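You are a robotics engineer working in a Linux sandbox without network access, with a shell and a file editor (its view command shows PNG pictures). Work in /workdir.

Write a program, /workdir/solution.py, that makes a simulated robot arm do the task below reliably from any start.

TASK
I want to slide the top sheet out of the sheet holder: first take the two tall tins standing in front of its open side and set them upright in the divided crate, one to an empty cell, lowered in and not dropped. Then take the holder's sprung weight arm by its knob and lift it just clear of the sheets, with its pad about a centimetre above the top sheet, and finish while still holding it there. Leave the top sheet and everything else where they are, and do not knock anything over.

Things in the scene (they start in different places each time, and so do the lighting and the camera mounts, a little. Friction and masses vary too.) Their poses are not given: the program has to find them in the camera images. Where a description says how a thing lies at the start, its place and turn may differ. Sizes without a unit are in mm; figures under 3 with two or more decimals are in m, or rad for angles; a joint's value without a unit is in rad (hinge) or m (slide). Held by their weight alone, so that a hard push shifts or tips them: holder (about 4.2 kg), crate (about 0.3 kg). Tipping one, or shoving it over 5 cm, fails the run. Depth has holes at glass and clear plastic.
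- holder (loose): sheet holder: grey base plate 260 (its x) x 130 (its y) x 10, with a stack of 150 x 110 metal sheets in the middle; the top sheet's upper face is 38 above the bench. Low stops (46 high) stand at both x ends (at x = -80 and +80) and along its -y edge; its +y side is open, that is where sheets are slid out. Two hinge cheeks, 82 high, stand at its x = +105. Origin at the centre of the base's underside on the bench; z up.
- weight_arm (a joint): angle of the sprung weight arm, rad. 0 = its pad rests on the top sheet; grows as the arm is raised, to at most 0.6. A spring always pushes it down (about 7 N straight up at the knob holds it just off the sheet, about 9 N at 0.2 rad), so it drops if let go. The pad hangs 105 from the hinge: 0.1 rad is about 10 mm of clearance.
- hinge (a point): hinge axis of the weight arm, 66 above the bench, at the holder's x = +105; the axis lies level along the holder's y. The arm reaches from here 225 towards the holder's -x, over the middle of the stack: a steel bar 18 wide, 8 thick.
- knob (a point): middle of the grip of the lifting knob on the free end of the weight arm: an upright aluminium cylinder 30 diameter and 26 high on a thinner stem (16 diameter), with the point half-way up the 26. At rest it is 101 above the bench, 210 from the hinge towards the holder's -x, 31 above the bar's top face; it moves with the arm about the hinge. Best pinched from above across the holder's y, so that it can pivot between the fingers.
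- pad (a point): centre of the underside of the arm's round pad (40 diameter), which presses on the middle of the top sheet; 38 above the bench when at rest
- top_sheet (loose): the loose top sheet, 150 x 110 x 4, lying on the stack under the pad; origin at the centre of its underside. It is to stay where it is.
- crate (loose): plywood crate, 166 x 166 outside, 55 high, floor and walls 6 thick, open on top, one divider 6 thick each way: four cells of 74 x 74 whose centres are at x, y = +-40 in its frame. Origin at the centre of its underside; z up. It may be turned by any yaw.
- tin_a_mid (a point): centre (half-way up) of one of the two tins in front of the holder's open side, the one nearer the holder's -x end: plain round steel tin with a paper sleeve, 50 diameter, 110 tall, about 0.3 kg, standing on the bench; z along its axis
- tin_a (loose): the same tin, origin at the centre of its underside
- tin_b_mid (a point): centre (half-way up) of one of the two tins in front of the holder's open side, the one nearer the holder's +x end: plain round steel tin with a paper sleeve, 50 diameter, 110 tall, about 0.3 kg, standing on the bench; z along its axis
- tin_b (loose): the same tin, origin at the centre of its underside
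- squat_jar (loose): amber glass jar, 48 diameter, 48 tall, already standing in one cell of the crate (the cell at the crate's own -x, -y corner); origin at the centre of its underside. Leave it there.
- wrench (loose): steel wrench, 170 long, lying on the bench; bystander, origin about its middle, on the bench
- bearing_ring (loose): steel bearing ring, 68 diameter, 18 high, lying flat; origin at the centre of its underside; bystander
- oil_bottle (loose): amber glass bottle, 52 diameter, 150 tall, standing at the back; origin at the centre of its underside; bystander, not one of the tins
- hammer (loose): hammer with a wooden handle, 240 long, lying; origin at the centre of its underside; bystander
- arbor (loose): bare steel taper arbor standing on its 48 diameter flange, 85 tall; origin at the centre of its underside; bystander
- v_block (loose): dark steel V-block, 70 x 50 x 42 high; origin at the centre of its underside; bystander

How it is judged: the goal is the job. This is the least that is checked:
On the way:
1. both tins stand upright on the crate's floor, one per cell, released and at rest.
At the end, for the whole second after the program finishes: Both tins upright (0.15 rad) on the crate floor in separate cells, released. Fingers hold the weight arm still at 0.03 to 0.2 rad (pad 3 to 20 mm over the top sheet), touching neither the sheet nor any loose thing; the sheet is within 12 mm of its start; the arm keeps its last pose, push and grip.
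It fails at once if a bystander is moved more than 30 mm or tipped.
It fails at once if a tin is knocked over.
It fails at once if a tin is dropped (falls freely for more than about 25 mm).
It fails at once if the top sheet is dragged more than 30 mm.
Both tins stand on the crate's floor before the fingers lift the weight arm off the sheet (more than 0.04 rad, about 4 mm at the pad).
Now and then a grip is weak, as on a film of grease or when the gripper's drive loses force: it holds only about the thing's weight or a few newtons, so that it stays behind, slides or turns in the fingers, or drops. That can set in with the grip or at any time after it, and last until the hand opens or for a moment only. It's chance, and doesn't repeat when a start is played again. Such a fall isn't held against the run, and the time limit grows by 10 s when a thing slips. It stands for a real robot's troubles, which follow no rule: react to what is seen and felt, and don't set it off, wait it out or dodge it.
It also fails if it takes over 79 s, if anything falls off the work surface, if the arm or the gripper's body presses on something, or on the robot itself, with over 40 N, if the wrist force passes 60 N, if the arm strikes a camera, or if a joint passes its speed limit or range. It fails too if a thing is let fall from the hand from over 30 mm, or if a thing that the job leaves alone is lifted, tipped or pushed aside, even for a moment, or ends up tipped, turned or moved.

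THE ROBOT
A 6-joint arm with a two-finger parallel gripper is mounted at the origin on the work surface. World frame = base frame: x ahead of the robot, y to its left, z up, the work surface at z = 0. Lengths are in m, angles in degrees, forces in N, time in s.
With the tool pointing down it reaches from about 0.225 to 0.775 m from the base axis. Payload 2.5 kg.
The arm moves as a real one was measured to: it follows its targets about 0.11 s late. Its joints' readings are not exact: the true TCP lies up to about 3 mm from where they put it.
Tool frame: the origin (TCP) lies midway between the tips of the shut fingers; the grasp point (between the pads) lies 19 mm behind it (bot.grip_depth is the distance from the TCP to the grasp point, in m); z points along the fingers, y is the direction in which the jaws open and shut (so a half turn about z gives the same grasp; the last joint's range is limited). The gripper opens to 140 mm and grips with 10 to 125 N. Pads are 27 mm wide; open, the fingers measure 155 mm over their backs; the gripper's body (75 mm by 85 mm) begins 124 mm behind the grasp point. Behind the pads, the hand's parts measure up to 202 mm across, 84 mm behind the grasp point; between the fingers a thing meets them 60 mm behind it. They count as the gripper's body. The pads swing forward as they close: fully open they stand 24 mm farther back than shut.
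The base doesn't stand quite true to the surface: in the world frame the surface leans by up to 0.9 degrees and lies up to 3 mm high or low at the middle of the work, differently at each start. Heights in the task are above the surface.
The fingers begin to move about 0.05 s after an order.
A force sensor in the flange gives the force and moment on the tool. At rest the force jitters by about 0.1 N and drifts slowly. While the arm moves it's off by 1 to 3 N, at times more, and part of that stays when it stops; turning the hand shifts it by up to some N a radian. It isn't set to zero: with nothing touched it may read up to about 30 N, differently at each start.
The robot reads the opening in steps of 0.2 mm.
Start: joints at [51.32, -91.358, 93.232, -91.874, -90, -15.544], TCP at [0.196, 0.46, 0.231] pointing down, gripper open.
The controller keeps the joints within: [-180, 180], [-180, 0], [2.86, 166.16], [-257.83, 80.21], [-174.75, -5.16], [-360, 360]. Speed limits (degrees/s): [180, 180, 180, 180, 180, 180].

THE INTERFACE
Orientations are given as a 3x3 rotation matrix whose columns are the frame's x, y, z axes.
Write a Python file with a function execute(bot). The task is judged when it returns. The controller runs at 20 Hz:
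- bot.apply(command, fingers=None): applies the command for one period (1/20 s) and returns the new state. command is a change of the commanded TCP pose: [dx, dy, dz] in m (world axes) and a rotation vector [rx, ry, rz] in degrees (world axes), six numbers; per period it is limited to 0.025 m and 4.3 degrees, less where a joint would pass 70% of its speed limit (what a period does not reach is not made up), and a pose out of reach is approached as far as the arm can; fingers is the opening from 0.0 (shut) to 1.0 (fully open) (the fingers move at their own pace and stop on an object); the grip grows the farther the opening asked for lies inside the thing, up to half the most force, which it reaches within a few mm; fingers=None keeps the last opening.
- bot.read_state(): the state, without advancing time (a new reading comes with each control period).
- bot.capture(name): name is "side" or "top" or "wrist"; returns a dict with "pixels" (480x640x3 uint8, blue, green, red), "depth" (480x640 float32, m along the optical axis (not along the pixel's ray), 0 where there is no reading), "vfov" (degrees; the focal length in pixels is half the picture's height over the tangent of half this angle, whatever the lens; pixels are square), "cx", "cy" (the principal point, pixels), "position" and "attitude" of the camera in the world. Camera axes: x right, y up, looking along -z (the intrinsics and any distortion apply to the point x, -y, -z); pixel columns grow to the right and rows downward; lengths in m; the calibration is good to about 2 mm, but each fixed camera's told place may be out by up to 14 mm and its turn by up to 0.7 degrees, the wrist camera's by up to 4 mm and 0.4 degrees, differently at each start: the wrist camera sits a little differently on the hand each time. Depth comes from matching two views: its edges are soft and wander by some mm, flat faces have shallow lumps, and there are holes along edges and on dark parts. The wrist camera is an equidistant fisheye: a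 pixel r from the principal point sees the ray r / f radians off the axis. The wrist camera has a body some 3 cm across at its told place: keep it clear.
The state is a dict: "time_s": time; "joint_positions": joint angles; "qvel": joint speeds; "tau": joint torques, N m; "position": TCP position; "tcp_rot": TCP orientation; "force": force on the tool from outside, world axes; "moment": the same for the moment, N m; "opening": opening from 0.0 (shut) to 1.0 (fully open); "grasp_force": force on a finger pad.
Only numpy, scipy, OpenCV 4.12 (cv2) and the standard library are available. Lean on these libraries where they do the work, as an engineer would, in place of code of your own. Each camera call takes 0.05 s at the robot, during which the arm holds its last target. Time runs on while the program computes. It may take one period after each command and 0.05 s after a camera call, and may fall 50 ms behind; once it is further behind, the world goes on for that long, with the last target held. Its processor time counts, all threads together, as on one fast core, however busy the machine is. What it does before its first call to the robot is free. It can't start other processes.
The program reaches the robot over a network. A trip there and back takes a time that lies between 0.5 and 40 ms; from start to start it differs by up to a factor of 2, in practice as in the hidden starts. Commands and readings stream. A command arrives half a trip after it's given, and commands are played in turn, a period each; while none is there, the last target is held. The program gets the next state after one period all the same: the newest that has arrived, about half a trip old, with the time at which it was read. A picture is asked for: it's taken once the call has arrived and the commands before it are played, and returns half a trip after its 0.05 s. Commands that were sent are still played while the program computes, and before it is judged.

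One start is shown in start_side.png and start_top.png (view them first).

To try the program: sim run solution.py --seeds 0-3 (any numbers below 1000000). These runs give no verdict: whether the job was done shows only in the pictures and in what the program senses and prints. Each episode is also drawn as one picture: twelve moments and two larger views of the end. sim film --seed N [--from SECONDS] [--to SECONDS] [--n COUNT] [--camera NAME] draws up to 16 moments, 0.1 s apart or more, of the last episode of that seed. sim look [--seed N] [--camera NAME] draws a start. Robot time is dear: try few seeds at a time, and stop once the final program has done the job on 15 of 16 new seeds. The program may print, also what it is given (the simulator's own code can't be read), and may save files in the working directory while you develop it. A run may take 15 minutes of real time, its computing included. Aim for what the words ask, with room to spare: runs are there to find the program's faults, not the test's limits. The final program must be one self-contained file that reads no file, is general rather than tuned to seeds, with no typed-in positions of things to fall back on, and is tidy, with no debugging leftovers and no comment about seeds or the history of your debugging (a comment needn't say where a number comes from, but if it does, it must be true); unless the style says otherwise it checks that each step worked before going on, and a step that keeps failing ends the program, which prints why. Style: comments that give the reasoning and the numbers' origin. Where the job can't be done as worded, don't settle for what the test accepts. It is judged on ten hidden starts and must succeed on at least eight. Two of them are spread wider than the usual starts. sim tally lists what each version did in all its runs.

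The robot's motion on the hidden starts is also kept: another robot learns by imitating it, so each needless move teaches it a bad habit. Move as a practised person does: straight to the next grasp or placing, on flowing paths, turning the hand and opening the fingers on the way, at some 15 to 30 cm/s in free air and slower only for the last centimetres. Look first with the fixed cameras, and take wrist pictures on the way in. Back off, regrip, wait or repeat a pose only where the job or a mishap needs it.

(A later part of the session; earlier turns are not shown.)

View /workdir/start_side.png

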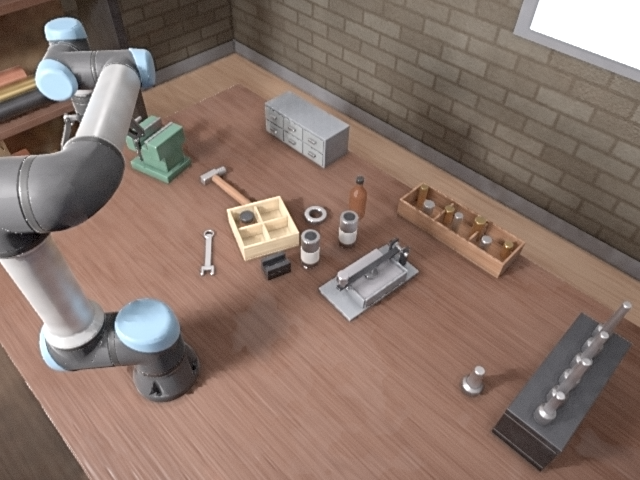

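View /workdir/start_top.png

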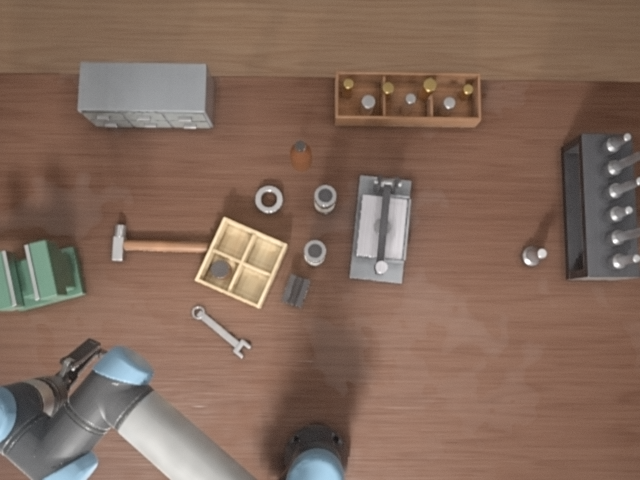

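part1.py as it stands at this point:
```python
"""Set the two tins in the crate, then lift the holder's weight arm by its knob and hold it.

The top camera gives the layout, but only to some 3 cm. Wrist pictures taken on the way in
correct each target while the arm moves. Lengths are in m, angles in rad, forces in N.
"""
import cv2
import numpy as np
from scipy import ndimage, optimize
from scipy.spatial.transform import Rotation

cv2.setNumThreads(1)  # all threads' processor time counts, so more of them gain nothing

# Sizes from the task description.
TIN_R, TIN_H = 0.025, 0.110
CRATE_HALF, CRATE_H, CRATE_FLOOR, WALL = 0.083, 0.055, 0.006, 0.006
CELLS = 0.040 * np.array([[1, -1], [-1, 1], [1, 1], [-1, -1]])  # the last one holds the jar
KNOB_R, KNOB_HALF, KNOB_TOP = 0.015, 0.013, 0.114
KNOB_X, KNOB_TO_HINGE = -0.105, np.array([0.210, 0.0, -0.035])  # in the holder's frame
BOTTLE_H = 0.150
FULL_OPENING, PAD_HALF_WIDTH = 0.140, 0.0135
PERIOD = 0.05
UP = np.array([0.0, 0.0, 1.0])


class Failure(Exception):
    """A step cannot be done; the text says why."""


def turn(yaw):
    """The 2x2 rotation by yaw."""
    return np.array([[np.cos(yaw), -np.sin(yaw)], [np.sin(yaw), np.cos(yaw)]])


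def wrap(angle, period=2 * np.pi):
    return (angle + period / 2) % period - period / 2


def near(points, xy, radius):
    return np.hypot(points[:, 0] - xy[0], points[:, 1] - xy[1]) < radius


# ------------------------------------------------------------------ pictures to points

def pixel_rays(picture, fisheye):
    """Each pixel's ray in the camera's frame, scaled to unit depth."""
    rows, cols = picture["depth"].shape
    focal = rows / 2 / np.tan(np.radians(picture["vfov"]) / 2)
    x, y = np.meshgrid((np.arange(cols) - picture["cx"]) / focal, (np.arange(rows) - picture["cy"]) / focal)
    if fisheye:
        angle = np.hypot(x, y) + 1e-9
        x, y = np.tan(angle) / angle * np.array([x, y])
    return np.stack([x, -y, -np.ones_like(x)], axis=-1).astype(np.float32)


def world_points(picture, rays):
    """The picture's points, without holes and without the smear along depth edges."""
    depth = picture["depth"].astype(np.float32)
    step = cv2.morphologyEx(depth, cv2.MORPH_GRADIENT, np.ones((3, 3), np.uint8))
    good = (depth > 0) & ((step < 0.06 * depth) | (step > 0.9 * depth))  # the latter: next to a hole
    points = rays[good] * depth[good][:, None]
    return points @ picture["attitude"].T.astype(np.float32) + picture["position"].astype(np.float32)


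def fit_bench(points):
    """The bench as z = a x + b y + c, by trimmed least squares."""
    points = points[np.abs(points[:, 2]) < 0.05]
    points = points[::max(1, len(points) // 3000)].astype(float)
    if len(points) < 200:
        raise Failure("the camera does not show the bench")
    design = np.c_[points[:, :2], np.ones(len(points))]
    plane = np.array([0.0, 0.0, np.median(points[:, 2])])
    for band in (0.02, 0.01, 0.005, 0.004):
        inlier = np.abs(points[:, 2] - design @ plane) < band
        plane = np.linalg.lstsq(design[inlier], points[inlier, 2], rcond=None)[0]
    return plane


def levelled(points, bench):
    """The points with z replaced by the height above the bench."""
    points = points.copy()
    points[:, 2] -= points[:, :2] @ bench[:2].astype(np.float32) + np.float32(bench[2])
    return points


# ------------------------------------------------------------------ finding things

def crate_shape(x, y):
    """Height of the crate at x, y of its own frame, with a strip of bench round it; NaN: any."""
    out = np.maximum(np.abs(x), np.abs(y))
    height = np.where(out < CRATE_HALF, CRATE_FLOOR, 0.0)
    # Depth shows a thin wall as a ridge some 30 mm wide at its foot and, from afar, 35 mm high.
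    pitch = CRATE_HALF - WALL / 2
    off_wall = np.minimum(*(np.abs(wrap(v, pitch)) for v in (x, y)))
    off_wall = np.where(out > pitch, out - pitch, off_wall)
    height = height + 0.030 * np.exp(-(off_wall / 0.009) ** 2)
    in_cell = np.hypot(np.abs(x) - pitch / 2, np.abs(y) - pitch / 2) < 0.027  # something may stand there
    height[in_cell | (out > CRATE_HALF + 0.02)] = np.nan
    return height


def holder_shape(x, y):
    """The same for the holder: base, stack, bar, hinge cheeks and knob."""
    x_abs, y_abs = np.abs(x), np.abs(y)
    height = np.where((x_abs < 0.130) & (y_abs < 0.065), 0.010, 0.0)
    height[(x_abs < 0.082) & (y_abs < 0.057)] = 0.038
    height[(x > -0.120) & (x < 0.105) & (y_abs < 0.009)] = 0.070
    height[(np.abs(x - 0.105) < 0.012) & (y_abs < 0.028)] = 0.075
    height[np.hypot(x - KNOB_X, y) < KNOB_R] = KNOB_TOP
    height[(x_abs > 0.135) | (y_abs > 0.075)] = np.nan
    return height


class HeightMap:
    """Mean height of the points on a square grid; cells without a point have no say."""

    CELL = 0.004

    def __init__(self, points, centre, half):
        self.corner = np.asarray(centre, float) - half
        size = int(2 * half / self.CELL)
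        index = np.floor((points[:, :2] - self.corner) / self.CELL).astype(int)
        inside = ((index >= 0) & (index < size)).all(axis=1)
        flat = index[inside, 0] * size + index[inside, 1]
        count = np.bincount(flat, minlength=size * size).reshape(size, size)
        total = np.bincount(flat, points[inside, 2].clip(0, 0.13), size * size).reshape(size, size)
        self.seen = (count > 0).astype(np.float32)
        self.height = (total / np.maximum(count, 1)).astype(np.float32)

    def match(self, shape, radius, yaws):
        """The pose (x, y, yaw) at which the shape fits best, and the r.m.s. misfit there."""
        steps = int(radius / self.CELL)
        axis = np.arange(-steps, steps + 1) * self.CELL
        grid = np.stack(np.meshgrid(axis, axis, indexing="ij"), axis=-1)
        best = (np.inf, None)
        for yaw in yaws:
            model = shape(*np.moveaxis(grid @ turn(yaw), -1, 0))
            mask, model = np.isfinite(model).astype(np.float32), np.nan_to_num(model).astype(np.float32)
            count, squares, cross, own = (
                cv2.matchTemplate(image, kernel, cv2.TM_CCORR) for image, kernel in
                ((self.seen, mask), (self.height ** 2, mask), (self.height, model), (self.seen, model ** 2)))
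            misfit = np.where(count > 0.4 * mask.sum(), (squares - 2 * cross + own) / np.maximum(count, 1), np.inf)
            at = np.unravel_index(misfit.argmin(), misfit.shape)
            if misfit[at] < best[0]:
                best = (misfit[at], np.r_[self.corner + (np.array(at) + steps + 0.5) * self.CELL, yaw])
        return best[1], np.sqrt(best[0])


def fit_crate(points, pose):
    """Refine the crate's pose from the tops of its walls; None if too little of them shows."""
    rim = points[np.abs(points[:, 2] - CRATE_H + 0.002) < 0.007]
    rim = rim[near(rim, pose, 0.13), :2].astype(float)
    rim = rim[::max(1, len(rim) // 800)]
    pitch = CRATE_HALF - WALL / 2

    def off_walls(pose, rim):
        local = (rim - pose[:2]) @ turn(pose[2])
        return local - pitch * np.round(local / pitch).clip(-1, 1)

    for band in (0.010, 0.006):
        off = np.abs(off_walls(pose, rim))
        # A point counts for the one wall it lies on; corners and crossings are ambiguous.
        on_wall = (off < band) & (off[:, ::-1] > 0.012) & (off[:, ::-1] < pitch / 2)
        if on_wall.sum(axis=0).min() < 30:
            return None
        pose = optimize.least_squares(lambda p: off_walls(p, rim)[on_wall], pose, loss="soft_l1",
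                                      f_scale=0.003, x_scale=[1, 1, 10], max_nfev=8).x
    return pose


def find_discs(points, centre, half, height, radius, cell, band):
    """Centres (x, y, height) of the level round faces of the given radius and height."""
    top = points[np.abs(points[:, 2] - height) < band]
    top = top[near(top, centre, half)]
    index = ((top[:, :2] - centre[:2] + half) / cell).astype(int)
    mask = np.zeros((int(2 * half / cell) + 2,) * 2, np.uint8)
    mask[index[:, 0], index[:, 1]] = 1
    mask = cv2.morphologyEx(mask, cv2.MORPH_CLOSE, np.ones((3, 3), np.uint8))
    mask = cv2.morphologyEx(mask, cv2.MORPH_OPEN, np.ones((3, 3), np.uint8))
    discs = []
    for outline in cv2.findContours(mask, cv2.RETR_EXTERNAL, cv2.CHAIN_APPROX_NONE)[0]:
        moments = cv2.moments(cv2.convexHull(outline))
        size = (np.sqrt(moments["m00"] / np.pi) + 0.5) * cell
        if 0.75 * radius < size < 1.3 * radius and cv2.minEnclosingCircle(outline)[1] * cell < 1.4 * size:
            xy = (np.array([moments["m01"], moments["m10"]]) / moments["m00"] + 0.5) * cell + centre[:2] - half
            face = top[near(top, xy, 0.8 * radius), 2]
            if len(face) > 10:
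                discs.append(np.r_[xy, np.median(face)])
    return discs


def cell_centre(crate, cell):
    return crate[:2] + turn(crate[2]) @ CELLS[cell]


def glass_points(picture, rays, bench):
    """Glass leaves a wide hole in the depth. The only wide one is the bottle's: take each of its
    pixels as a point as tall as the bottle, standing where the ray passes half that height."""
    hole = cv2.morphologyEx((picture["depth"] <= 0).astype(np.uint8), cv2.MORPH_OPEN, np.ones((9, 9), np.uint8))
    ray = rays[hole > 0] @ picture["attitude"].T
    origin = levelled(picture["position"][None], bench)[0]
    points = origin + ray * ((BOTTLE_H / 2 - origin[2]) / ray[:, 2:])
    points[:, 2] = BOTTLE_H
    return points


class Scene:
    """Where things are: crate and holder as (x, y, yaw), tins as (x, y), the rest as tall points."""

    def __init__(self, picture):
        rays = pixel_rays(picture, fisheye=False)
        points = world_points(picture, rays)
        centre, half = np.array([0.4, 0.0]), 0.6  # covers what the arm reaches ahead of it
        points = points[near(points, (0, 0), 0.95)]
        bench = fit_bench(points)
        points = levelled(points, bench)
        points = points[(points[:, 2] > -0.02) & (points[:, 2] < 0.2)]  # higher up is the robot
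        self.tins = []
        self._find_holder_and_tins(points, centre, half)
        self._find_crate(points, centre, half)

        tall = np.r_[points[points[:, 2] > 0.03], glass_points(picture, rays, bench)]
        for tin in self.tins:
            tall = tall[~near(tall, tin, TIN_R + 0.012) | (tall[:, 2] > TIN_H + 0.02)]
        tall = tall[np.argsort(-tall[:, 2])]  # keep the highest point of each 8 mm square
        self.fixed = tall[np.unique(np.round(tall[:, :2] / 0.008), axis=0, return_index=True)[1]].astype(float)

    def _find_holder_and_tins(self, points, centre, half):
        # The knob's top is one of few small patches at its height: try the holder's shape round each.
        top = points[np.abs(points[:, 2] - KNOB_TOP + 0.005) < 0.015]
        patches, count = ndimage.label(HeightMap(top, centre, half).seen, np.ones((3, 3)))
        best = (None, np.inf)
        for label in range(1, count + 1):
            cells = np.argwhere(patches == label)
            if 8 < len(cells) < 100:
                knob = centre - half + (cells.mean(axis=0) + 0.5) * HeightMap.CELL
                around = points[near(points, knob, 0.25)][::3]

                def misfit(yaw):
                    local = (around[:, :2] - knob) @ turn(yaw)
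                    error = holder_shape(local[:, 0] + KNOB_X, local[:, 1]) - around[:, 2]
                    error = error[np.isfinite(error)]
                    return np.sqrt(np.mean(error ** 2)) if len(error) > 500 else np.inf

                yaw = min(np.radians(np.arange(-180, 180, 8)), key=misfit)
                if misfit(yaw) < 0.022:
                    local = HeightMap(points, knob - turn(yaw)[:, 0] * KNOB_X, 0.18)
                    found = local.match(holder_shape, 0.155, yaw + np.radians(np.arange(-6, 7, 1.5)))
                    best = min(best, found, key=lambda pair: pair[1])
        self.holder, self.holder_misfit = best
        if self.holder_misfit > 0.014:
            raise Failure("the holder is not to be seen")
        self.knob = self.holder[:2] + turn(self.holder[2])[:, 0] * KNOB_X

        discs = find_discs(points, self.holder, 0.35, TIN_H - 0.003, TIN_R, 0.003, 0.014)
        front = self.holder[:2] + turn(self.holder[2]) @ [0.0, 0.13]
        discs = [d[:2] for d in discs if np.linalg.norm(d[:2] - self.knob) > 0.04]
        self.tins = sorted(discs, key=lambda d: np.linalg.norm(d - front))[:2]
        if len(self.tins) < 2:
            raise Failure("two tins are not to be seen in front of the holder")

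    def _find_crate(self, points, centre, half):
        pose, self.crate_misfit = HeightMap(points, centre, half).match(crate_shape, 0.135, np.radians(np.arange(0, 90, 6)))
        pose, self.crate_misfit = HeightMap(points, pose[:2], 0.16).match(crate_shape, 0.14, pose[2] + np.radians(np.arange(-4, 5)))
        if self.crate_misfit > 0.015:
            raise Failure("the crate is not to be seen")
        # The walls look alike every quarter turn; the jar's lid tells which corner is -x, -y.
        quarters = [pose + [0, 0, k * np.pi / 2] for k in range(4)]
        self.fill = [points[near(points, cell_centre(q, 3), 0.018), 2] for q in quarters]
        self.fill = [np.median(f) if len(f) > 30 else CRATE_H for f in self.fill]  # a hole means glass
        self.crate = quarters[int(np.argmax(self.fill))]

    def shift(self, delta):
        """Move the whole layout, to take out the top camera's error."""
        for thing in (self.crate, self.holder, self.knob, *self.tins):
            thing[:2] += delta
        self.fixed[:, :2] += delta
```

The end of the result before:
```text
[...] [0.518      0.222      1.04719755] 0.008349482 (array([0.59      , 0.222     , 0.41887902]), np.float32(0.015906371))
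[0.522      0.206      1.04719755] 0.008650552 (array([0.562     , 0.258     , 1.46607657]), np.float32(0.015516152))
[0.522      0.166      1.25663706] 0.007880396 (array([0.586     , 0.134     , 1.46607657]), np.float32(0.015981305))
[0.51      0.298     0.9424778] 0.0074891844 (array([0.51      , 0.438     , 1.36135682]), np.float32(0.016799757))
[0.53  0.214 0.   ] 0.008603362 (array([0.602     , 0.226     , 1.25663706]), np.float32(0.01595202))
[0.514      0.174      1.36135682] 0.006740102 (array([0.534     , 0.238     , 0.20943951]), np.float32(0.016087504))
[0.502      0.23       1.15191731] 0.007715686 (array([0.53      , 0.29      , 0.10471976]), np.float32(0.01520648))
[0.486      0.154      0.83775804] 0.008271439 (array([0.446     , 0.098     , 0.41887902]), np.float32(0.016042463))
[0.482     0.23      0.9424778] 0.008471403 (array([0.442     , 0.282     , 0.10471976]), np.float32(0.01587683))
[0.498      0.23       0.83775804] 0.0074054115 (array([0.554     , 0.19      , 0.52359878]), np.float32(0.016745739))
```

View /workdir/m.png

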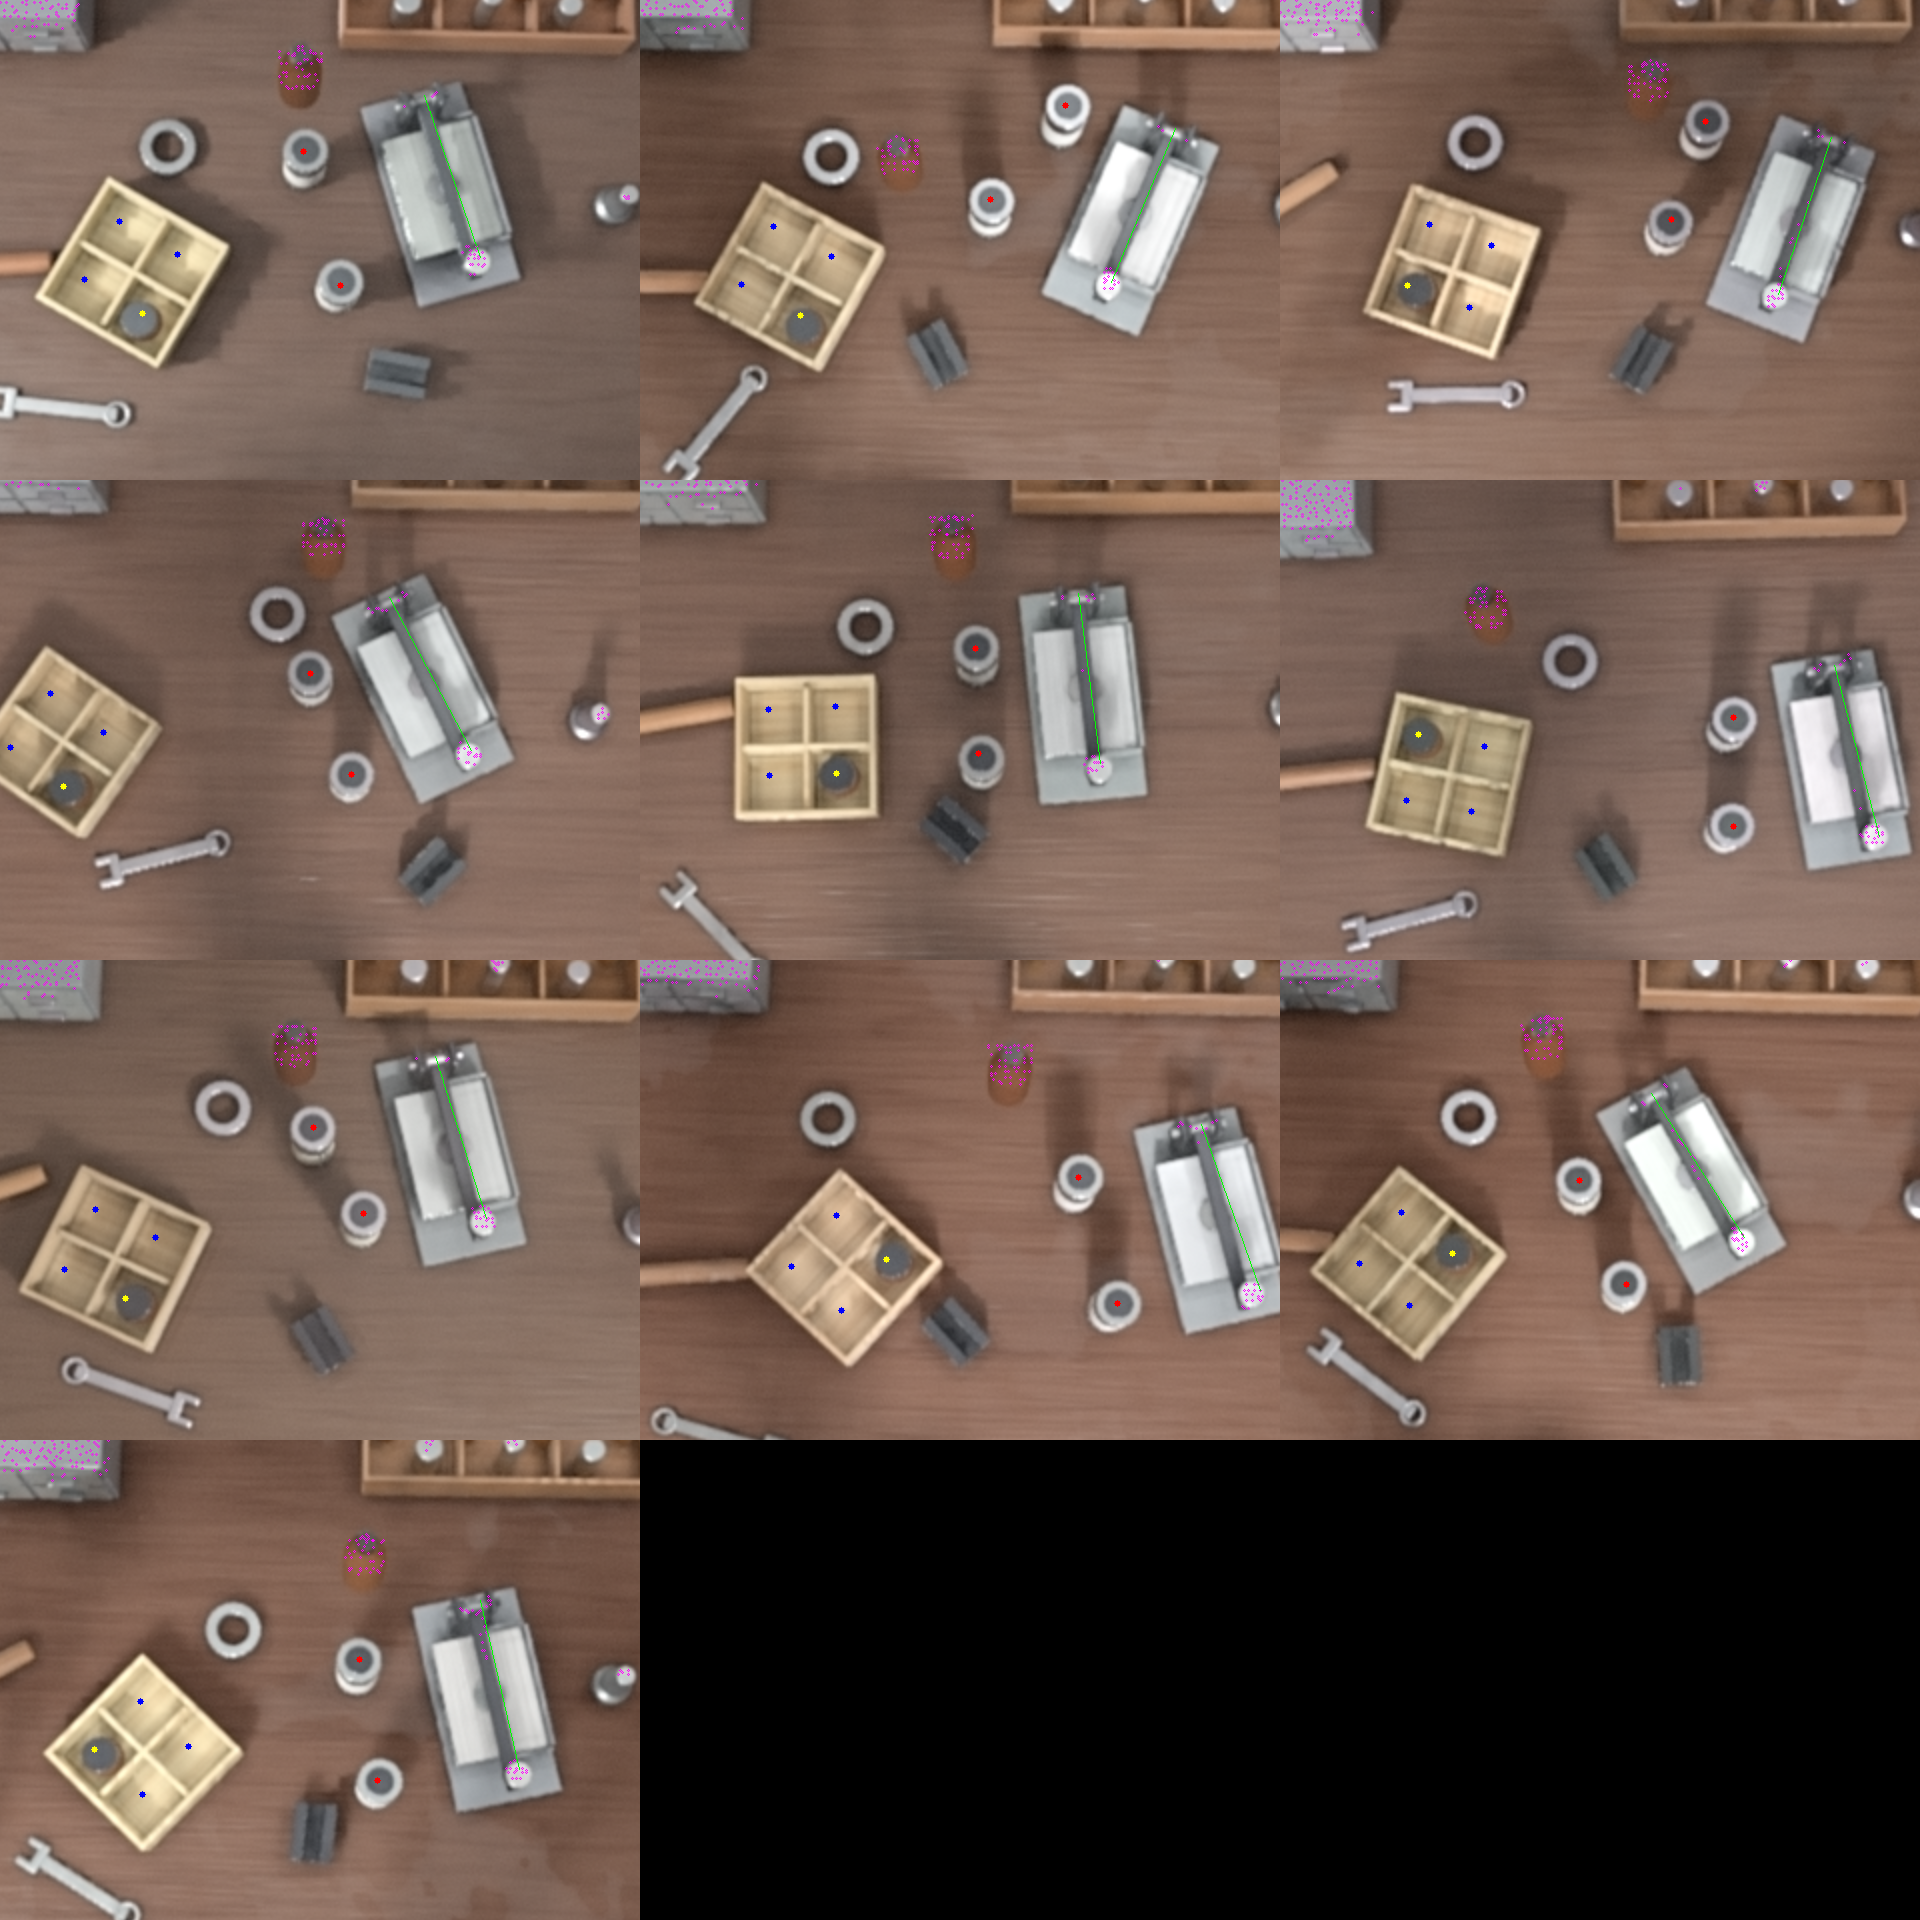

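```bash
cd /workdir; python3 - <<'E'
s=open('part1.py').read()
a=s.index('class Scene:')
s=s[:a]+'''def locate(points, name, shape, radius, symmetry, tolerance):
    """Search all the arm reaches ahead of it for a shape: coarsely, then finely round the best."""
    step = np.radians(7.5)
    pose, _ = HeightMap(points, (0.4, 0.0), 0.56).match(shape, radius, np.arange(0, symmetry, step))
    if pose is not None:
        pose, misfit = HeightMap(points, pose[:2], radius + 0.03).match(
            shape, radius, pose[2] + step * np.linspace(-0.7, 0.7, 9))
        if misfit < tolerance:
            return pose
    raise Failure(f"the top camera does not show the {name}")


class Scene:
    """Where things are: crate and holder as (x, y, yaw), tins as (x, y), the rest as tall points."""

    def __init__(self, picture):
        rays = pixel_rays(picture, fisheye=False)
        points = world_points(picture, rays)
        points = points[near(points, (0, 0), 0.95)]
        bench = fit_bench(points)
        points = levelled(points, bench)
        points = points[(points[:, 2] > -0.02) & (points[:, 2] < 0.2)]  # higher up is the robot

        # True matches misfit by about 12 mm (holder) and 8 mm (crate).
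        self.holder = locate(points, "holder", holder_shape, 0.155, 2 * np.pi, 0.018)
        self.knob = self.holder[:2] + turn(self.holder[2])[:, 0] * KNOB_X
        crate = locate(points, "crate", crate_shape, 0.14, np.pi / 2, 0.014)

        # The walls look alike every quarter turn; the jar (its lid, or a hole) marks the last cell.
        def filling(pose):
            heights = points[near(points, cell_centre(pose, -1), 0.018), 2]
            return np.median(heights) if len(heights) > 30 else CRATE_H

        self.crate = max((crate + [0, 0, k * np.pi / 2] for k in range(4)), key=filling)

        front = self.holder[:2] + turn(self.holder[2]) @ [0.0, 0.15]
        discs = find_discs(points, front, 0.25, TIN_H - 0.003, TIN_R, 0.003, 0.014)
        discs = [d[:2] for d in discs if np.linalg.norm(d[:2] - self.knob) > 0.04]
        self.tins = sorted(discs, key=lambda d: np.linalg.norm(d - front))[:2]  # still to be moved
        if len(self.tins) < 2:
            raise Failure("the top camera does not show two tins in front of the holder")
        self.filled = []  # cells that have received a tin

        tall = np.r_[points[points[:, 2] > 0.03], glass_points(picture, rays, bench)]
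        for tin in self.tins:
            tall = tall[~near(tall, tin, TIN_R + 0.015) | (tall[:, 2] > TIN_H + 0.02)]
        tall = tall[np.argsort(-tall[:, 2])]  # keep the highest point of each 8 mm square
        self.fixed = tall[np.unique(np.round(tall[:, :2] / 0.008), axis=0, return_index=True)[1]].astype(float)

    def shift(self, delta):
        """Move the whole layout, to take out the top camera's error."""
        for thing in (self.crate, self.holder, self.knob, *self.tins):
            thing[:2] += delta
        self.fixed[:, :2] += delta

    def obstacles(self, tins, cells):
        """Tall points of all that stays, and of tins standing at these places and in these cells."""
        angles = np.linspace(0, 2 * np.pi, 16, endpoint=False)
        ring = np.c_[TIN_R * np.cos(angles), TIN_R * np.sin(angles), np.full(16, TIN_H)]
        return np.vstack([self.fixed] + [ring + [*tin, 0] for tin in tins]
                         + [ring + [*cell_centre(self.crate, c), CRATE_FLOOR] for c in cells])
'''
s=s.replace("from scipy import ndimage, optimize","from scipy import optimize").replace("import cv2\n","import itertools\n\nimport cv2\n")
open('part1.py','w').write(s)
E
cat > part2.py <<'E'


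# ------------------------------------------------------------------ planning

GRIP_HEIGHT = 0.068     # fingertips this far up a tin: 19 mm over the crate's rim once it stands inside
APPROACH_GAP = 0.088    # jaw opening on the way down: 19 mm to spare on each side of a tin
RELEASE_GAP = 0.072
KNOB_GAP = 0.066
CARRY_HEIGHT = CRATE_H + 0.028  # of a carried tin's underside


def hand_clearance(obstacles, xy, tip_height, yaw, gap):
    """Least level distance between obstacles and a hand that points down and comes from above."""
    points = obstacles[obstacles[:, 2] > tip_height - 0.008]
    points = points[near(points, xy, 0.16)]
    if not len(points):
        return 0.1
    local = np.abs((points[:, :2] - xy) @ turn(yaw))
    # A finger is 8 mm thick at the tip and 32 mm at the knuckle, 70 mm up, where it is also wider.
    rise = points[:, 2] - tip_height
    half_x = np.interp(rise, [0.0, 0.07], [PAD_HALF_WIDTH, 0.02])
    half_y = gap / 2 + np.interp(rise, [0.0, 0.04, 0.07], [0.008, 0.016, 0.034])
    return np.hypot(np.maximum(local[:, 0] - half_x, 0), np.maximum(local[:, 1] - half_y, 0)).min()


def choose_yaw(obstacles, xy, tip_height, gap, before, after):
    """The hand's yaw at xy that leaves room for the fingers and turns least from before to after."""
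    def cost(yaw):
        squeeze = max(0.0, 0.025 - hand_clearance(obstacles, xy, tip_height, yaw, gap))
        return (yaw - before) ** 2 + wrap(after - yaw, np.pi) ** 2 + 250 * squeeze

    return min(before + np.radians(np.arange(-100, 101, 10)), key=cost)


def corridor_height(obstacles, corners, half_width):
    """Height of the tallest obstacle within half_width of the level path through these corners."""
    tallest = 0.0
    for a, b in zip(corners, corners[1:]):
        along = ((obstacles[:, :2] - a) @ (b - a) / max((b - a) @ (b - a), 1e-9)).clip(0, 1)
        close = np.linalg.norm(obstacles[:, :2] - a - along[:, None] * (b - a), axis=1) < half_width
        tallest = max(tallest, obstacles[close, 2].max(initial=0.0))
    return tallest


def carry_route(obstacles, start, end):
    """(cost, corners, height) for a tin: low and straight, else round or over what is in the way."""
    side = turn(np.pi / 2) @ (end - start) / max(np.linalg.norm(end - start), 1e-9)
    obstacles = obstacles[(obstacles[:, 2] > CARRY_HEIGHT - 0.02) & near(obstacles, (start + end) / 2, 0.4)]
    routes = []
    for bow in (0.0, 0.03, -0.03, 0.06, -0.06, 0.09, -0.09):
        corners = [start, end] if bow == 0 else [start, (start + end) / 2 + bow * side, end]
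        height = max(CARRY_HEIGHT, corridor_height(obstacles, corners, TIN_R + 0.022) + 0.022)
        length = np.linalg.norm(np.diff(corners, axis=0), axis=1).sum()
        routes.append((length + 3 * height + 0.2 * abs(bow), corners, height))
    return min(routes, key=lambda route: route[0])


def choose_next(scene, hand_xy):
    """The next (tin, cell), from the cheapest way to do all that is left."""
    def cost(plan):
        total, at = 0.0, hand_xy
        for k, (tin, cell) in enumerate(plan):
            cells = scene.filled + [c for _, c in plan[:k]]
            obstacles = scene.obstacles([scene.tins[t] for t, _ in plan[k + 1:]], cells)
            goal = cell_centre(scene.crate, cell)
            total += np.linalg.norm(scene.tins[tin] - at) + carry_route(obstacles, scene.tins[tin], goal)[0]
            # Diagonal cells leave 63 mm between the tins for the fingers, neighbouring ones only 30.
            total += 0.15 * any(CELLS[cell] @ CELLS[c] > -1e-6 for c in cells)
            at = goal
        return total + np.linalg.norm(scene.knob - at)

    count = len(scene.tins)
    free = [cell for cell in range(3) if cell not in scene.filled]
    return min((list(zip(tins, cells)) for tins in itertools.permutations(range(count))
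                for cells in itertools.permutations(free, count)), key=cost)[0]


# ------------------------------------------------------------------ moving

SPEED, ACCELERATION, TURN_RATE = 0.27, 0.7, 1.1  # the turn rate is 3/4 of the controller's limit


def pointing_down(yaw):
    return Rotation.from_euler("z", yaw) * Rotation.from_euler("x", np.pi)


def smoothstep(t):
    t = np.clip(t, 0.0, 1.0)
    return t * t * (3 - 2 * t)


class Arm:
    """The robot, with the pose last commanded."""

    def __init__(self, bot):
        self.bot = bot
        self.state = bot.read_state()
        self.position = np.array(self.state["position"])
        self.rotation = Rotation.from_matrix(self.state["tcp_rot"])

    @property
    def yaw(self):
        x_axis = self.rotation.apply([1, 0, 0])
        return np.arctan2(x_axis[1], x_axis[0])

    @property
    def gap(self):
        return self.state["opening"] * FULL_OPENING

    @property
    def force(self):
        return np.array(self.state["force"])

    def step(self, position=None, rotation=None, gap=None):
        """One period towards this pose, within the controller's limits so that nothing is lost."""
        move = np.zeros(3) if position is None else position - self.position
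        spin = np.zeros(3) if rotation is None else (rotation * self.rotation.inv()).as_rotvec(degrees=True)
        move *= min(1.0, 0.024 / (np.linalg.norm(move) + 1e-12))
        spin *= min(1.0, 4.2 / (np.linalg.norm(spin) + 1e-12))
        self.state = self.bot.apply(np.r_[move, spin], None if gap is None else gap / FULL_OPENING)
        self.position = self.position + move
        self.rotation = Rotation.from_rotvec(spin, degrees=True) * self.rotation


class Move:
    """One flowing move through rounded corners, which can be run in parts and bent under way."""

    def __init__(self, arm, corners, radius=0.04, rotation=None, turn_margins=(0.0, 0.0),
                 slow_start=0.0, slow_end=0.03, end_speed=0.0):
        self.arm, self.index = arm, 0
        line = self._rounded([arm.position, *map(np.asarray, corners)], radius)
        along = np.r_[0, np.cumsum(np.linalg.norm(np.diff(line, axis=0), axis=1))]
        length = along[-1]
        s = np.linspace(0, length, max(5, int(length / 0.001)))
        line = np.c_[tuple(np.interp(s, along, axis) for axis in line.T)]

        # The hand turns between the margins, i.e. not while it is down among things.
        spin = np.zeros(3) if rotation is None else (rotation * arm.rotation.inv()).as_rotvec()
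        first, last = np.minimum(turn_margins, 0.35 * length)
        turned = smoothstep((s - first) / (length - first - last + 1e-9))

        ds = max(s[1], 1e-9)
        bend = np.linalg.norm(np.gradient(np.gradient(line, ds, axis=0), ds, axis=0), axis=1)
        speed = np.minimum(SPEED, np.sqrt(1.2 * ACCELERATION / (bend + 1e-6)))
        speed = np.minimum(speed, TURN_RATE / (np.linalg.norm(spin) * np.gradient(turned, ds) + 1e-6))
        speed[(s < slow_start) | (s > length - slow_end)] = np.minimum(speed, 0.09)[(s < slow_start) | (s > length - slow_end)]
        speed[0], speed[-1] = 0.0, end_speed
        # No point may be faster than what is reached by accelerating from any other.
        ramp = 2 * ACCELERATION * s
        speed = np.sqrt(np.minimum(np.minimum.accumulate(speed ** 2 - ramp) + ramp,
                                   np.minimum.accumulate((speed ** 2 + ramp)[::-1])[::-1] - ramp).clip(0))
        times = np.r_[0, np.cumsum(2 * ds / (speed[1:] + speed[:-1] + 1e-6))]
        ticks = np.linspace(0, times[-1], int(np.ceil(times[-1] / PERIOD)) + 1)[1:]
        self.positions = np.c_[tuple(np.interp(ticks, times, axis) for axis in line.T)]
        self.rotations = Rotation.from_rotvec(np.outer(np.interp(ticks, times, turned), spin)) * arm.rotation
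        self.left = length - np.interp(ticks, times, s)
        self.length = length

    @staticmethod
    def _rounded(corners, radius):
        """The polyline with each inner corner replaced by a parabola."""
        t = np.linspace(0, 1, 60)[:, None]
        line = [corners[:1]]
        for k in range(1, len(corners) - 1):
            ends = []
            for other in (k - 1, k + 1):
                leg = corners[other] - corners[k]
                share = 0.9 if other in (0, len(corners) - 1) else 0.5  # inner legs serve two corners
                ends.append(corners[k] + leg * min(share, radius / (np.linalg.norm(leg) + 1e-9)))
            line.append((1 - t) ** 2 * ends[0] + 2 * t * (1 - t) * corners[k] + t ** 2 * ends[1])
        return np.vstack(line + [corners[-1:]])

    def run(self, until_left=-1.0, gap=None, watch=None):
        """Go on until only so much of the way is left. Stops early, with False, if watch() says so."""
        while self.index < len(self.left) and (self.index == 0 or self.left[self.index - 1] > until_left):
            self.arm.step(self.positions[self.index], self.rotations[self.index], gap)
            self.index += 1
            if watch is not None and not watch():
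                return False
        return True

    def bend(self, goal, done_at_left, rotation=None):
        """Blend in a new end pose, wholly by the time that done_at_left of the way is left."""
        now = self.left[self.index - 1]
        share = smoothstep((now - self.left[self.index:]) / max(now - done_at_left, 0.5 * now, 1e-6))
        self.positions[self.index:] += np.outer(share, goal - self.positions[-1])
        if rotation is not None:
            spin = (rotation * self.rotations[-1].inv()).as_rotvec()
            self.rotations = Rotation.from_rotvec(np.outer(np.r_[np.zeros(self.index), share], spin)) * self.rotations


# ------------------------------------------------------------------ the wrist camera

class WristCamera:
    """Wrist pictures as points, corrected for how the camera really sits on the hand."""

    def __init__(self, arm):
        self.arm = arm
        picture = arm.bot.capture("wrist")
        self.rays = pixel_rays(picture, fisheye=True)
        # The arm is at rest, so its state and the picture belong together.
        tool = np.array(arm.state["tcp_rot"])
        self.mount_rotation = tool.T @ picture["attitude"]
        self.mount_position = tool.T @ (picture["position"] - arm.state["position"])
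        points = world_points(picture, self.rays)
        self.bench = fit_bench(points[near(points, picture["position"], 0.3)])

        # The open pads stand symmetrically about the tool's axis; any offset seen is the camera's.
        x, y, z = ((points - arm.state["position"]) @ tool).T
        pads = [(np.abs(side * y - arm.gap / 2) < 0.015) & (np.abs(x) < 0.025) & (z > -0.07) & (z < -0.032)
                for side in (-1, 1)]
        self.error = np.zeros(3)
        if min(pad.sum() for pad in pads) > 200:
            self.error[0] = np.mean([np.percentile(x[pad], 90) for pad in pads]) - (PAD_HALF_WIDTH - 0.001)
            self.error[1] = np.mean([np.median(y[pad & (np.abs(x) < 0.007)]) for pad in pads])

    def look(self):
        """Take a picture; returns its points with heights above the bench."""
        picture = self.arm.bot.capture("wrist")
        # The hand may be moving: its pose at the picture's instant follows from the camera's.
        self.tool = picture["attitude"] @ self.mount_rotation.T
        self.tcp = picture["position"] - self.tool @ self.mount_position
        picture = dict(picture, position=picture["position"] - self.tool @ self.error)
        points = world_points(picture, self.rays)
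        self.points = points = points[near(points, self.tcp, 0.33)]
        self.bench = fit_bench(points)
        return levelled(points, self.bench)

    def world(self, xy, height):
        """The point at this height above the bench."""
        return np.r_[xy[:2], self.bench @ [xy[0], xy[1], 1.0] + height]

    def held_top(self, radius):
        """Centre, in the tool's frame, of the round top between the fingers in the last picture."""
        points = self.points[near(self.points, self.tcp, 0.06)]
        points = (points - self.tcp) @ self.tool
        middle = points[(np.abs(points[:, 0]) < 0.4 * radius) & (np.abs(points[:, 1]) < 0.4 * radius)
                        & (points[:, 2] > -0.07)]
        if len(middle) < 20:
            return None
        z = np.median(middle[:, 2])
        strip = points[(np.abs(points[:, 1]) < 0.25 * radius) & (np.abs(points[:, 2] - z) < 0.003)
                       & (np.abs(points[:, 0]) < 2 * radius), 0]
        if len(strip) < 20:
            return None
        return np.array([np.mean(np.percentile(strip, [2, 98])), 0.0, z])


def nearest_disc(points, xy, height, radius, within):
    discs = find_discs(points, np.asarray(xy), within + radius + 0.01, height, radius, 0.0015, 0.005)
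    discs = [d for d in discs if np.linalg.norm(d[:2] - xy) < within]
    return min(discs, key=lambda d: np.linalg.norm(d[:2] - xy), default=None)


def bar_yaw(points, knob, yaw):
    """The holder's yaw from the line of the weight arm's bar."""
    points = points[np.abs(points[:, 2] - 0.070) < 0.005]
    local = (points[:, :2] - knob) @ turn(yaw)
    local = local[(local[:, 0] > 0.03) & (local[:, 0] < 0.18) & (np.abs(local[:, 1]) < 0.025)]
    if len(local) < 200 or np.ptp(local[:, 0]) < 0.08:
        return yaw
    return yaw + np.arctan(np.polyfit(local[:, 0], local[:, 1], 1)[0])


# ------------------------------------------------------------------ the job

class Job:
    def __init__(self, bot):
        self.arm = Arm(bot)
        top = bot.capture("top")
        self.camera = WristCamera(self.arm)
        self.scene = Scene(top)
        self.aligned = False
        self.placed = None

    def log(self, *a):
        print(round(self.arm.state["time_s"], 2), *[np.round(x, 4) if isinstance(x, (np.ndarray, float)) else x for x in a])

    def reach(self, xy, tip_height, yaw, gap):
        arm, scene = self.arm, self.scene
        obstacles = scene.obstacles(scene.tins, scene.filled)
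        hover = max(corridor_height(obstacles, [arm.position[:2], xy], 0.08) + 0.04, TIN_H + 0.075)
        corners = [self.camera.world(xy, hover), self.camera.world(xy, tip_height)]
        if arm.position[2] < corners[0][2] - 0.01:
            corners.insert(0, self.camera.world(arm.position, hover))
        move = Move(arm, corners, 0.06, pointing_down(yaw), (0.05 if len(corners) > 2 else 0, 0.08), slow_end=0.02)
        if self.placed is not None:
            move.run(move.length - 0.07)
            points = self.camera.look()
            self.log("placed", nearest_disc(points, cell_centre(scene.crate, self.placed), TIN_H + CRATE_FLOOR, TIN_R, 0.03), cell_centre(scene.crate, self.placed))
            self.placed = None
        return move, hover - tip_height

    def pick(self, tin, cell):
        arm, scene, camera = self.arm, self.scene, self.camera
        others = [t for k, t in enumerate(scene.tins) if k != tin]
        yaw = choose_yaw(scene.obstacles(others, scene.filled), scene.tins[tin], GRIP_HEIGHT, APPROACH_GAP, arm.yaw, scene.holder[2])
        move, drop = self.reach(scene.tins[tin], GRIP_HEIGHT, yaw, APPROACH_GAP)
        if not self.aligned:
            k = np.linalg.norm(move.positions[:, :2] + 0.1 * move.rotations.apply([1, 0, 0])[:, :2] - scene.crate[:2], axis=1).argmin()
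            move.run(max(move.left[k], drop + 0.12), APPROACH_GAP)
            points = camera.look()
            pose, misfit = HeightMap(points[points[:, 2] < 0.07], scene.crate[:2], 0.18).match(crate_shape, 0.135, [scene.crate[2]])
            fine = fit_crate(points, pose)
            self.log("crate", scene.crate, pose, misfit, fine, camera.error)
            if fine is not None:
                scene.shift(fine[:2] - scene.crate[:2])
                scene.crate = fine
                move.bend(camera.world(scene.tins[tin], GRIP_HEIGHT), drop)
            self.aligned = True
        move.run(drop - 0.012, APPROACH_GAP)
        disc = nearest_disc(camera.look(), scene.tins[tin], TIN_H, TIN_R, 0.04)
        self.log("tin", scene.tins[tin], disc, "yaw", yaw)
        if disc is None:
            raise Failure("no tin")
        scene.tins[tin] = disc[:2]
        move.bend(camera.world(disc, GRIP_HEIGHT), TIN_H - GRIP_HEIGHT)
        move.run(0.006)
        move.run(gap=2 * TIN_R + 0.012)
        self.close(2 * TIN_R)

    def close(self, width):
        arm = self.arm
        for _ in range(25):
            before = arm.gap
            arm.step(gap=width - 0.010)
            if arm.state["grasp_force"] > 15 and abs(arm.gap - before) < 0.0005:
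                break
        self.log("grip", arm.gap, arm.state["grasp_force"])

    def carry(self, tin, cell):
        arm, scene, camera = self.arm, self.scene, self.camera
        scene.tins.pop(tin)
        obstacles = scene.obstacles(scene.tins, scene.filled)
        goal = cell_centre(scene.crate, cell)
        _, route, height = carry_route(obstacles, arm.position[:2], goal)
        yaw = choose_yaw(obstacles, goal, GRIP_HEIGHT + CRATE_FLOOR, RELEASE_GAP, arm.yaw, scene.holder[2])
        end = CRATE_FLOOR + GRIP_HEIGHT + 0.004
        corners = [camera.world(xy, height + GRIP_HEIGHT) for xy in route] + [camera.world(goal, end)]
        move = Move(arm, corners, 0.04, pointing_down(yaw), (0.05, 0.06), slow_start=0.015, slow_end=0.02, end_speed=0.02)
        move.run(move.length - 0.03)
        camera.look()
        self.log("held", camera.held_top(TIN_R), len(route), height, yaw)
        move.run(height + 0.03)
        points = camera.look()
        top = camera.held_top(TIN_R)
        fine = fit_crate(points, scene.crate)
        self.log("held", top, scene.crate, fine)
        if top is None or top[2] > -0.01:
            raise Failure("slip")
        if fine is not None:
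            scene.crate = fine
        goal = cell_centre(scene.crate, cell) - turn(yaw)[:, 0] * top[0]
        move.bend(camera.world(goal, end), CRATE_H)
        move.run()
        base = arm.force
        for _ in range(16):
            arm.step(arm.position - UP * 0.0008)
            if (arm.force - base)[2] > 4:
                break
        self.log("touch", arm.state["position"][2] - camera.world(goal, end - 0.004)[2], arm.force - base)
        for _ in range(12):
            arm.step(gap=RELEASE_GAP)
            if arm.gap > 2 * TIN_R + 0.01:
                break
        scene.filled.append(cell)
        self.placed = cell

    def lift_arm(self):
        arm, scene, camera = self.arm, self.scene, self.camera
        tip = KNOB_TOP - KNOB_HALF - arm.bot.grip_depth
        flip = scene.holder[2] - (arm.yaw + wrap(scene.holder[2] - arm.yaw, np.pi))
        move, drop = self.reach(scene.knob, tip, scene.holder[2] - flip, KNOB_GAP)
        move.run(drop - 0.015, KNOB_GAP)
        points = camera.look()
        disc = nearest_disc(points, scene.knob, KNOB_TOP, KNOB_R, 0.03)
        if disc is None:
            raise Failure("no knob")
        yaw = bar_yaw(points, disc[:2], scene.holder[2])
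        self.log("knob", scene.knob, disc, scene.holder[2], yaw)
        move.bend(camera.world(disc, tip), KNOB_TOP - tip, pointing_down(yaw - flip))
        move.run(0.006)
        move.run(gap=2 * KNOB_R + 0.014)
        self.close(2 * KNOB_R)
        holder = Rotation.from_euler("z", yaw)
        hinge = camera.world(disc, KNOB_TOP - KNOB_HALF) + holder.apply(KNOB_TO_HINGE)
        position, rotation = arm.position, arm.rotation
        for share in smoothstep(np.linspace(0, 1, 15)[1:]):
            swing = Rotation.from_rotvec(holder.apply([0, 0.1 * share, 0]))
            arm.step(hinge + swing.apply(position - hinge), swing * rotation)
        for _ in range(6):
            arm.step()
        points = camera.look()
        self.log("knob held", camera.held_top(KNOB_R), nearest_disc(points, disc[:2], KNOB_TOP + 0.02, KNOB_R, 0.03))
        for _ in range(20):
            arm.step()

    def run(self):
        while self.scene.tins:
            tin, cell = choose_next(self.scene, self.arm.position[:2])
            self.pick(tin, cell)
            self.carry(tin, cell)
        self.lift_arm()


def execute(bot):
    try:
        Job(bot).run()
    except Failure as why:
        print("Stopped:", why)
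E
cat > rec.py <<'E'


import pickle as _p, os as _os
_execute = execute
class _Rec:
    def __init__(s, bot): s.b=bot; s.grip_depth=bot.grip_depth; s.st=[]; s.pics=[]
    def read_state(s): return s.b.read_state()
    def apply(s,c,fingers=None):
        r=s.b.apply(c,fingers); s.st.append((np.array(c),fingers,r)); return r
    def capture(s,n):
        r=s.b.capture(n); s.pics.append((n,len(s.st),r)); return r
def execute(bot):
    r=_Rec(bot); s0=bot.read_state()
    try: _execute(r)
    finally:
        name='/workdir/logs/r%d.pkl'%_os.getpid(); print(name)
        _p.dump((s0,r.st,r.pics),open(name,'wb'))
E
mkdir -p logs; cat part1.py part2.py rec.py > dev.py; sim run dev.py --seeds 0-1
```

```text
seed 0: ran (19.92 s, 0.38 s of it while the program computed)
  peaks (forces smoothed over 0.04 s; joint_speed as a share of its limit): {'wrist_N': 20.75, 'joint_speed': 0.28}
  printed:
    2.19 crate [0.522  0.206  5.8054] [0.512  0.2    5.8054] 0.010506827 [0.512  0.2026 5.8105] [-0.0006  0.0009  0.    ]
    3.21 tin [ 0.591  -0.0421] [ 0.5976 -0.0378  0.1098] yaw 0.4689
    4.32 grip 0.0475 61.9696
    4.67 held [ 0.0015  0.     -0.0399] 3 0.083 0.1198
    6.03 held [ 0.0015  0.     -0.04  ] [0.512  0.2026 5.8105] [0.5145 0.2025 5.8109]
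    7.14 touch 0.0013 [-3.5079 -1.976  18.2611]
    7.79 placed [0.4972 0.2552 0.1159] [0.497  0.2563]
    9.65 tin [ 0.7032 -0.1309] [ 0.7119 -0.1255  0.1096] yaw -0.0547
    10.66 grip 0.0475 62.7811
    11.01 held [ 0.0018  0.     -0.0402] 3 0.083 -0.2293
    12.47 held [ 0.0016  0.     -0.0403] [0.5145 0.2025 5.8109] [0.5137 0.1991 5.8152]
    13.57 touch 0.0009 [-2.7346 -1.0568 14.1999]
    14.22 placed [0.5314 0.1448 0.1159] [0.5314 0.1454]
    15.68 knob [ 0.496  -0.1842] [ 0.5009 -0.1736  0.1128] 5.8905 5.8869
    16.55 grip 0.0267 60.7129
    17.55 knob held [ 0.0011  0.     -0.0287] [ 0.5069 -0.1774  0.1315]
    /workdir/logs/r2775.pkl
seed 1: ran (18.37 s, 0.38 s of it while the program computed)
  peaks (forces smoothed over 0.04 s; joint_speed as a share of its limit): {'wrist_N': 15.01, 'joint_speed': 0.24}
  printed:
    2.19 crate [0.518  0.222  5.7825] [0.528  0.204  5.7825] 0.011053952 [0.5233 0.2046 5.7864] [-0.0009 -0.0026  0.    ]
    2.89 tin [ 0.5024 -0.0395] [ 0.5101 -0.0401  0.111 ] yaw 0.6434
    4.05 grip 0.0478 61.4857
    4.4 held [ 0.0016  0.     -0.042 ] 2 0.0869 0.4689
    5.65 held [ 0.0018  0.     -0.0419] [0.5233 0.2046 5.7864] [0.5248 0.2042 5.7911]
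    6.75 touch 0.0014 [-2.4862 -0.5551 10.8154]
    7.4 placed [0.5078 0.2576 0.1169] [0.5084 0.2584]
    8.71 tin [0.6565 0.0035] [0.6633 0.003  0.1111] yaw 0.2943
    9.66 grip 0.0478 63.1602
    10.01 held [ 0.0014  0.     -0.0422] 2 0.083 0.2943
    10.86 held [ 0.0014  0.     -0.0423] [0.5248 0.2042 5.7911] [0.5243 0.2017 5.7907]
    11.97 touch 0.0008 [-2.30910e+00  1.08000e-02  1.42019e+01]
    12.62 placed [0.5401 0.1474 0.1169] [0.5407 0.1475]
    14.12 knob [ 0.5355 -0.1999] [ 0.5364 -0.1981  0.1137] 0.2847 0.3035
    15.03 grip 0.0271 61.0519
    16.02 knob held [ 0.0014  0.     -0.0304] [ 0.5427 -0.1941  0.1326]
    /workdir/logs/r2776.pkl
seed 0 drawn, picture: /workdir/pics/film_12_0.png
seed 1 drawn, picture: /workdir/pics/film_12_1.png
2 run
```

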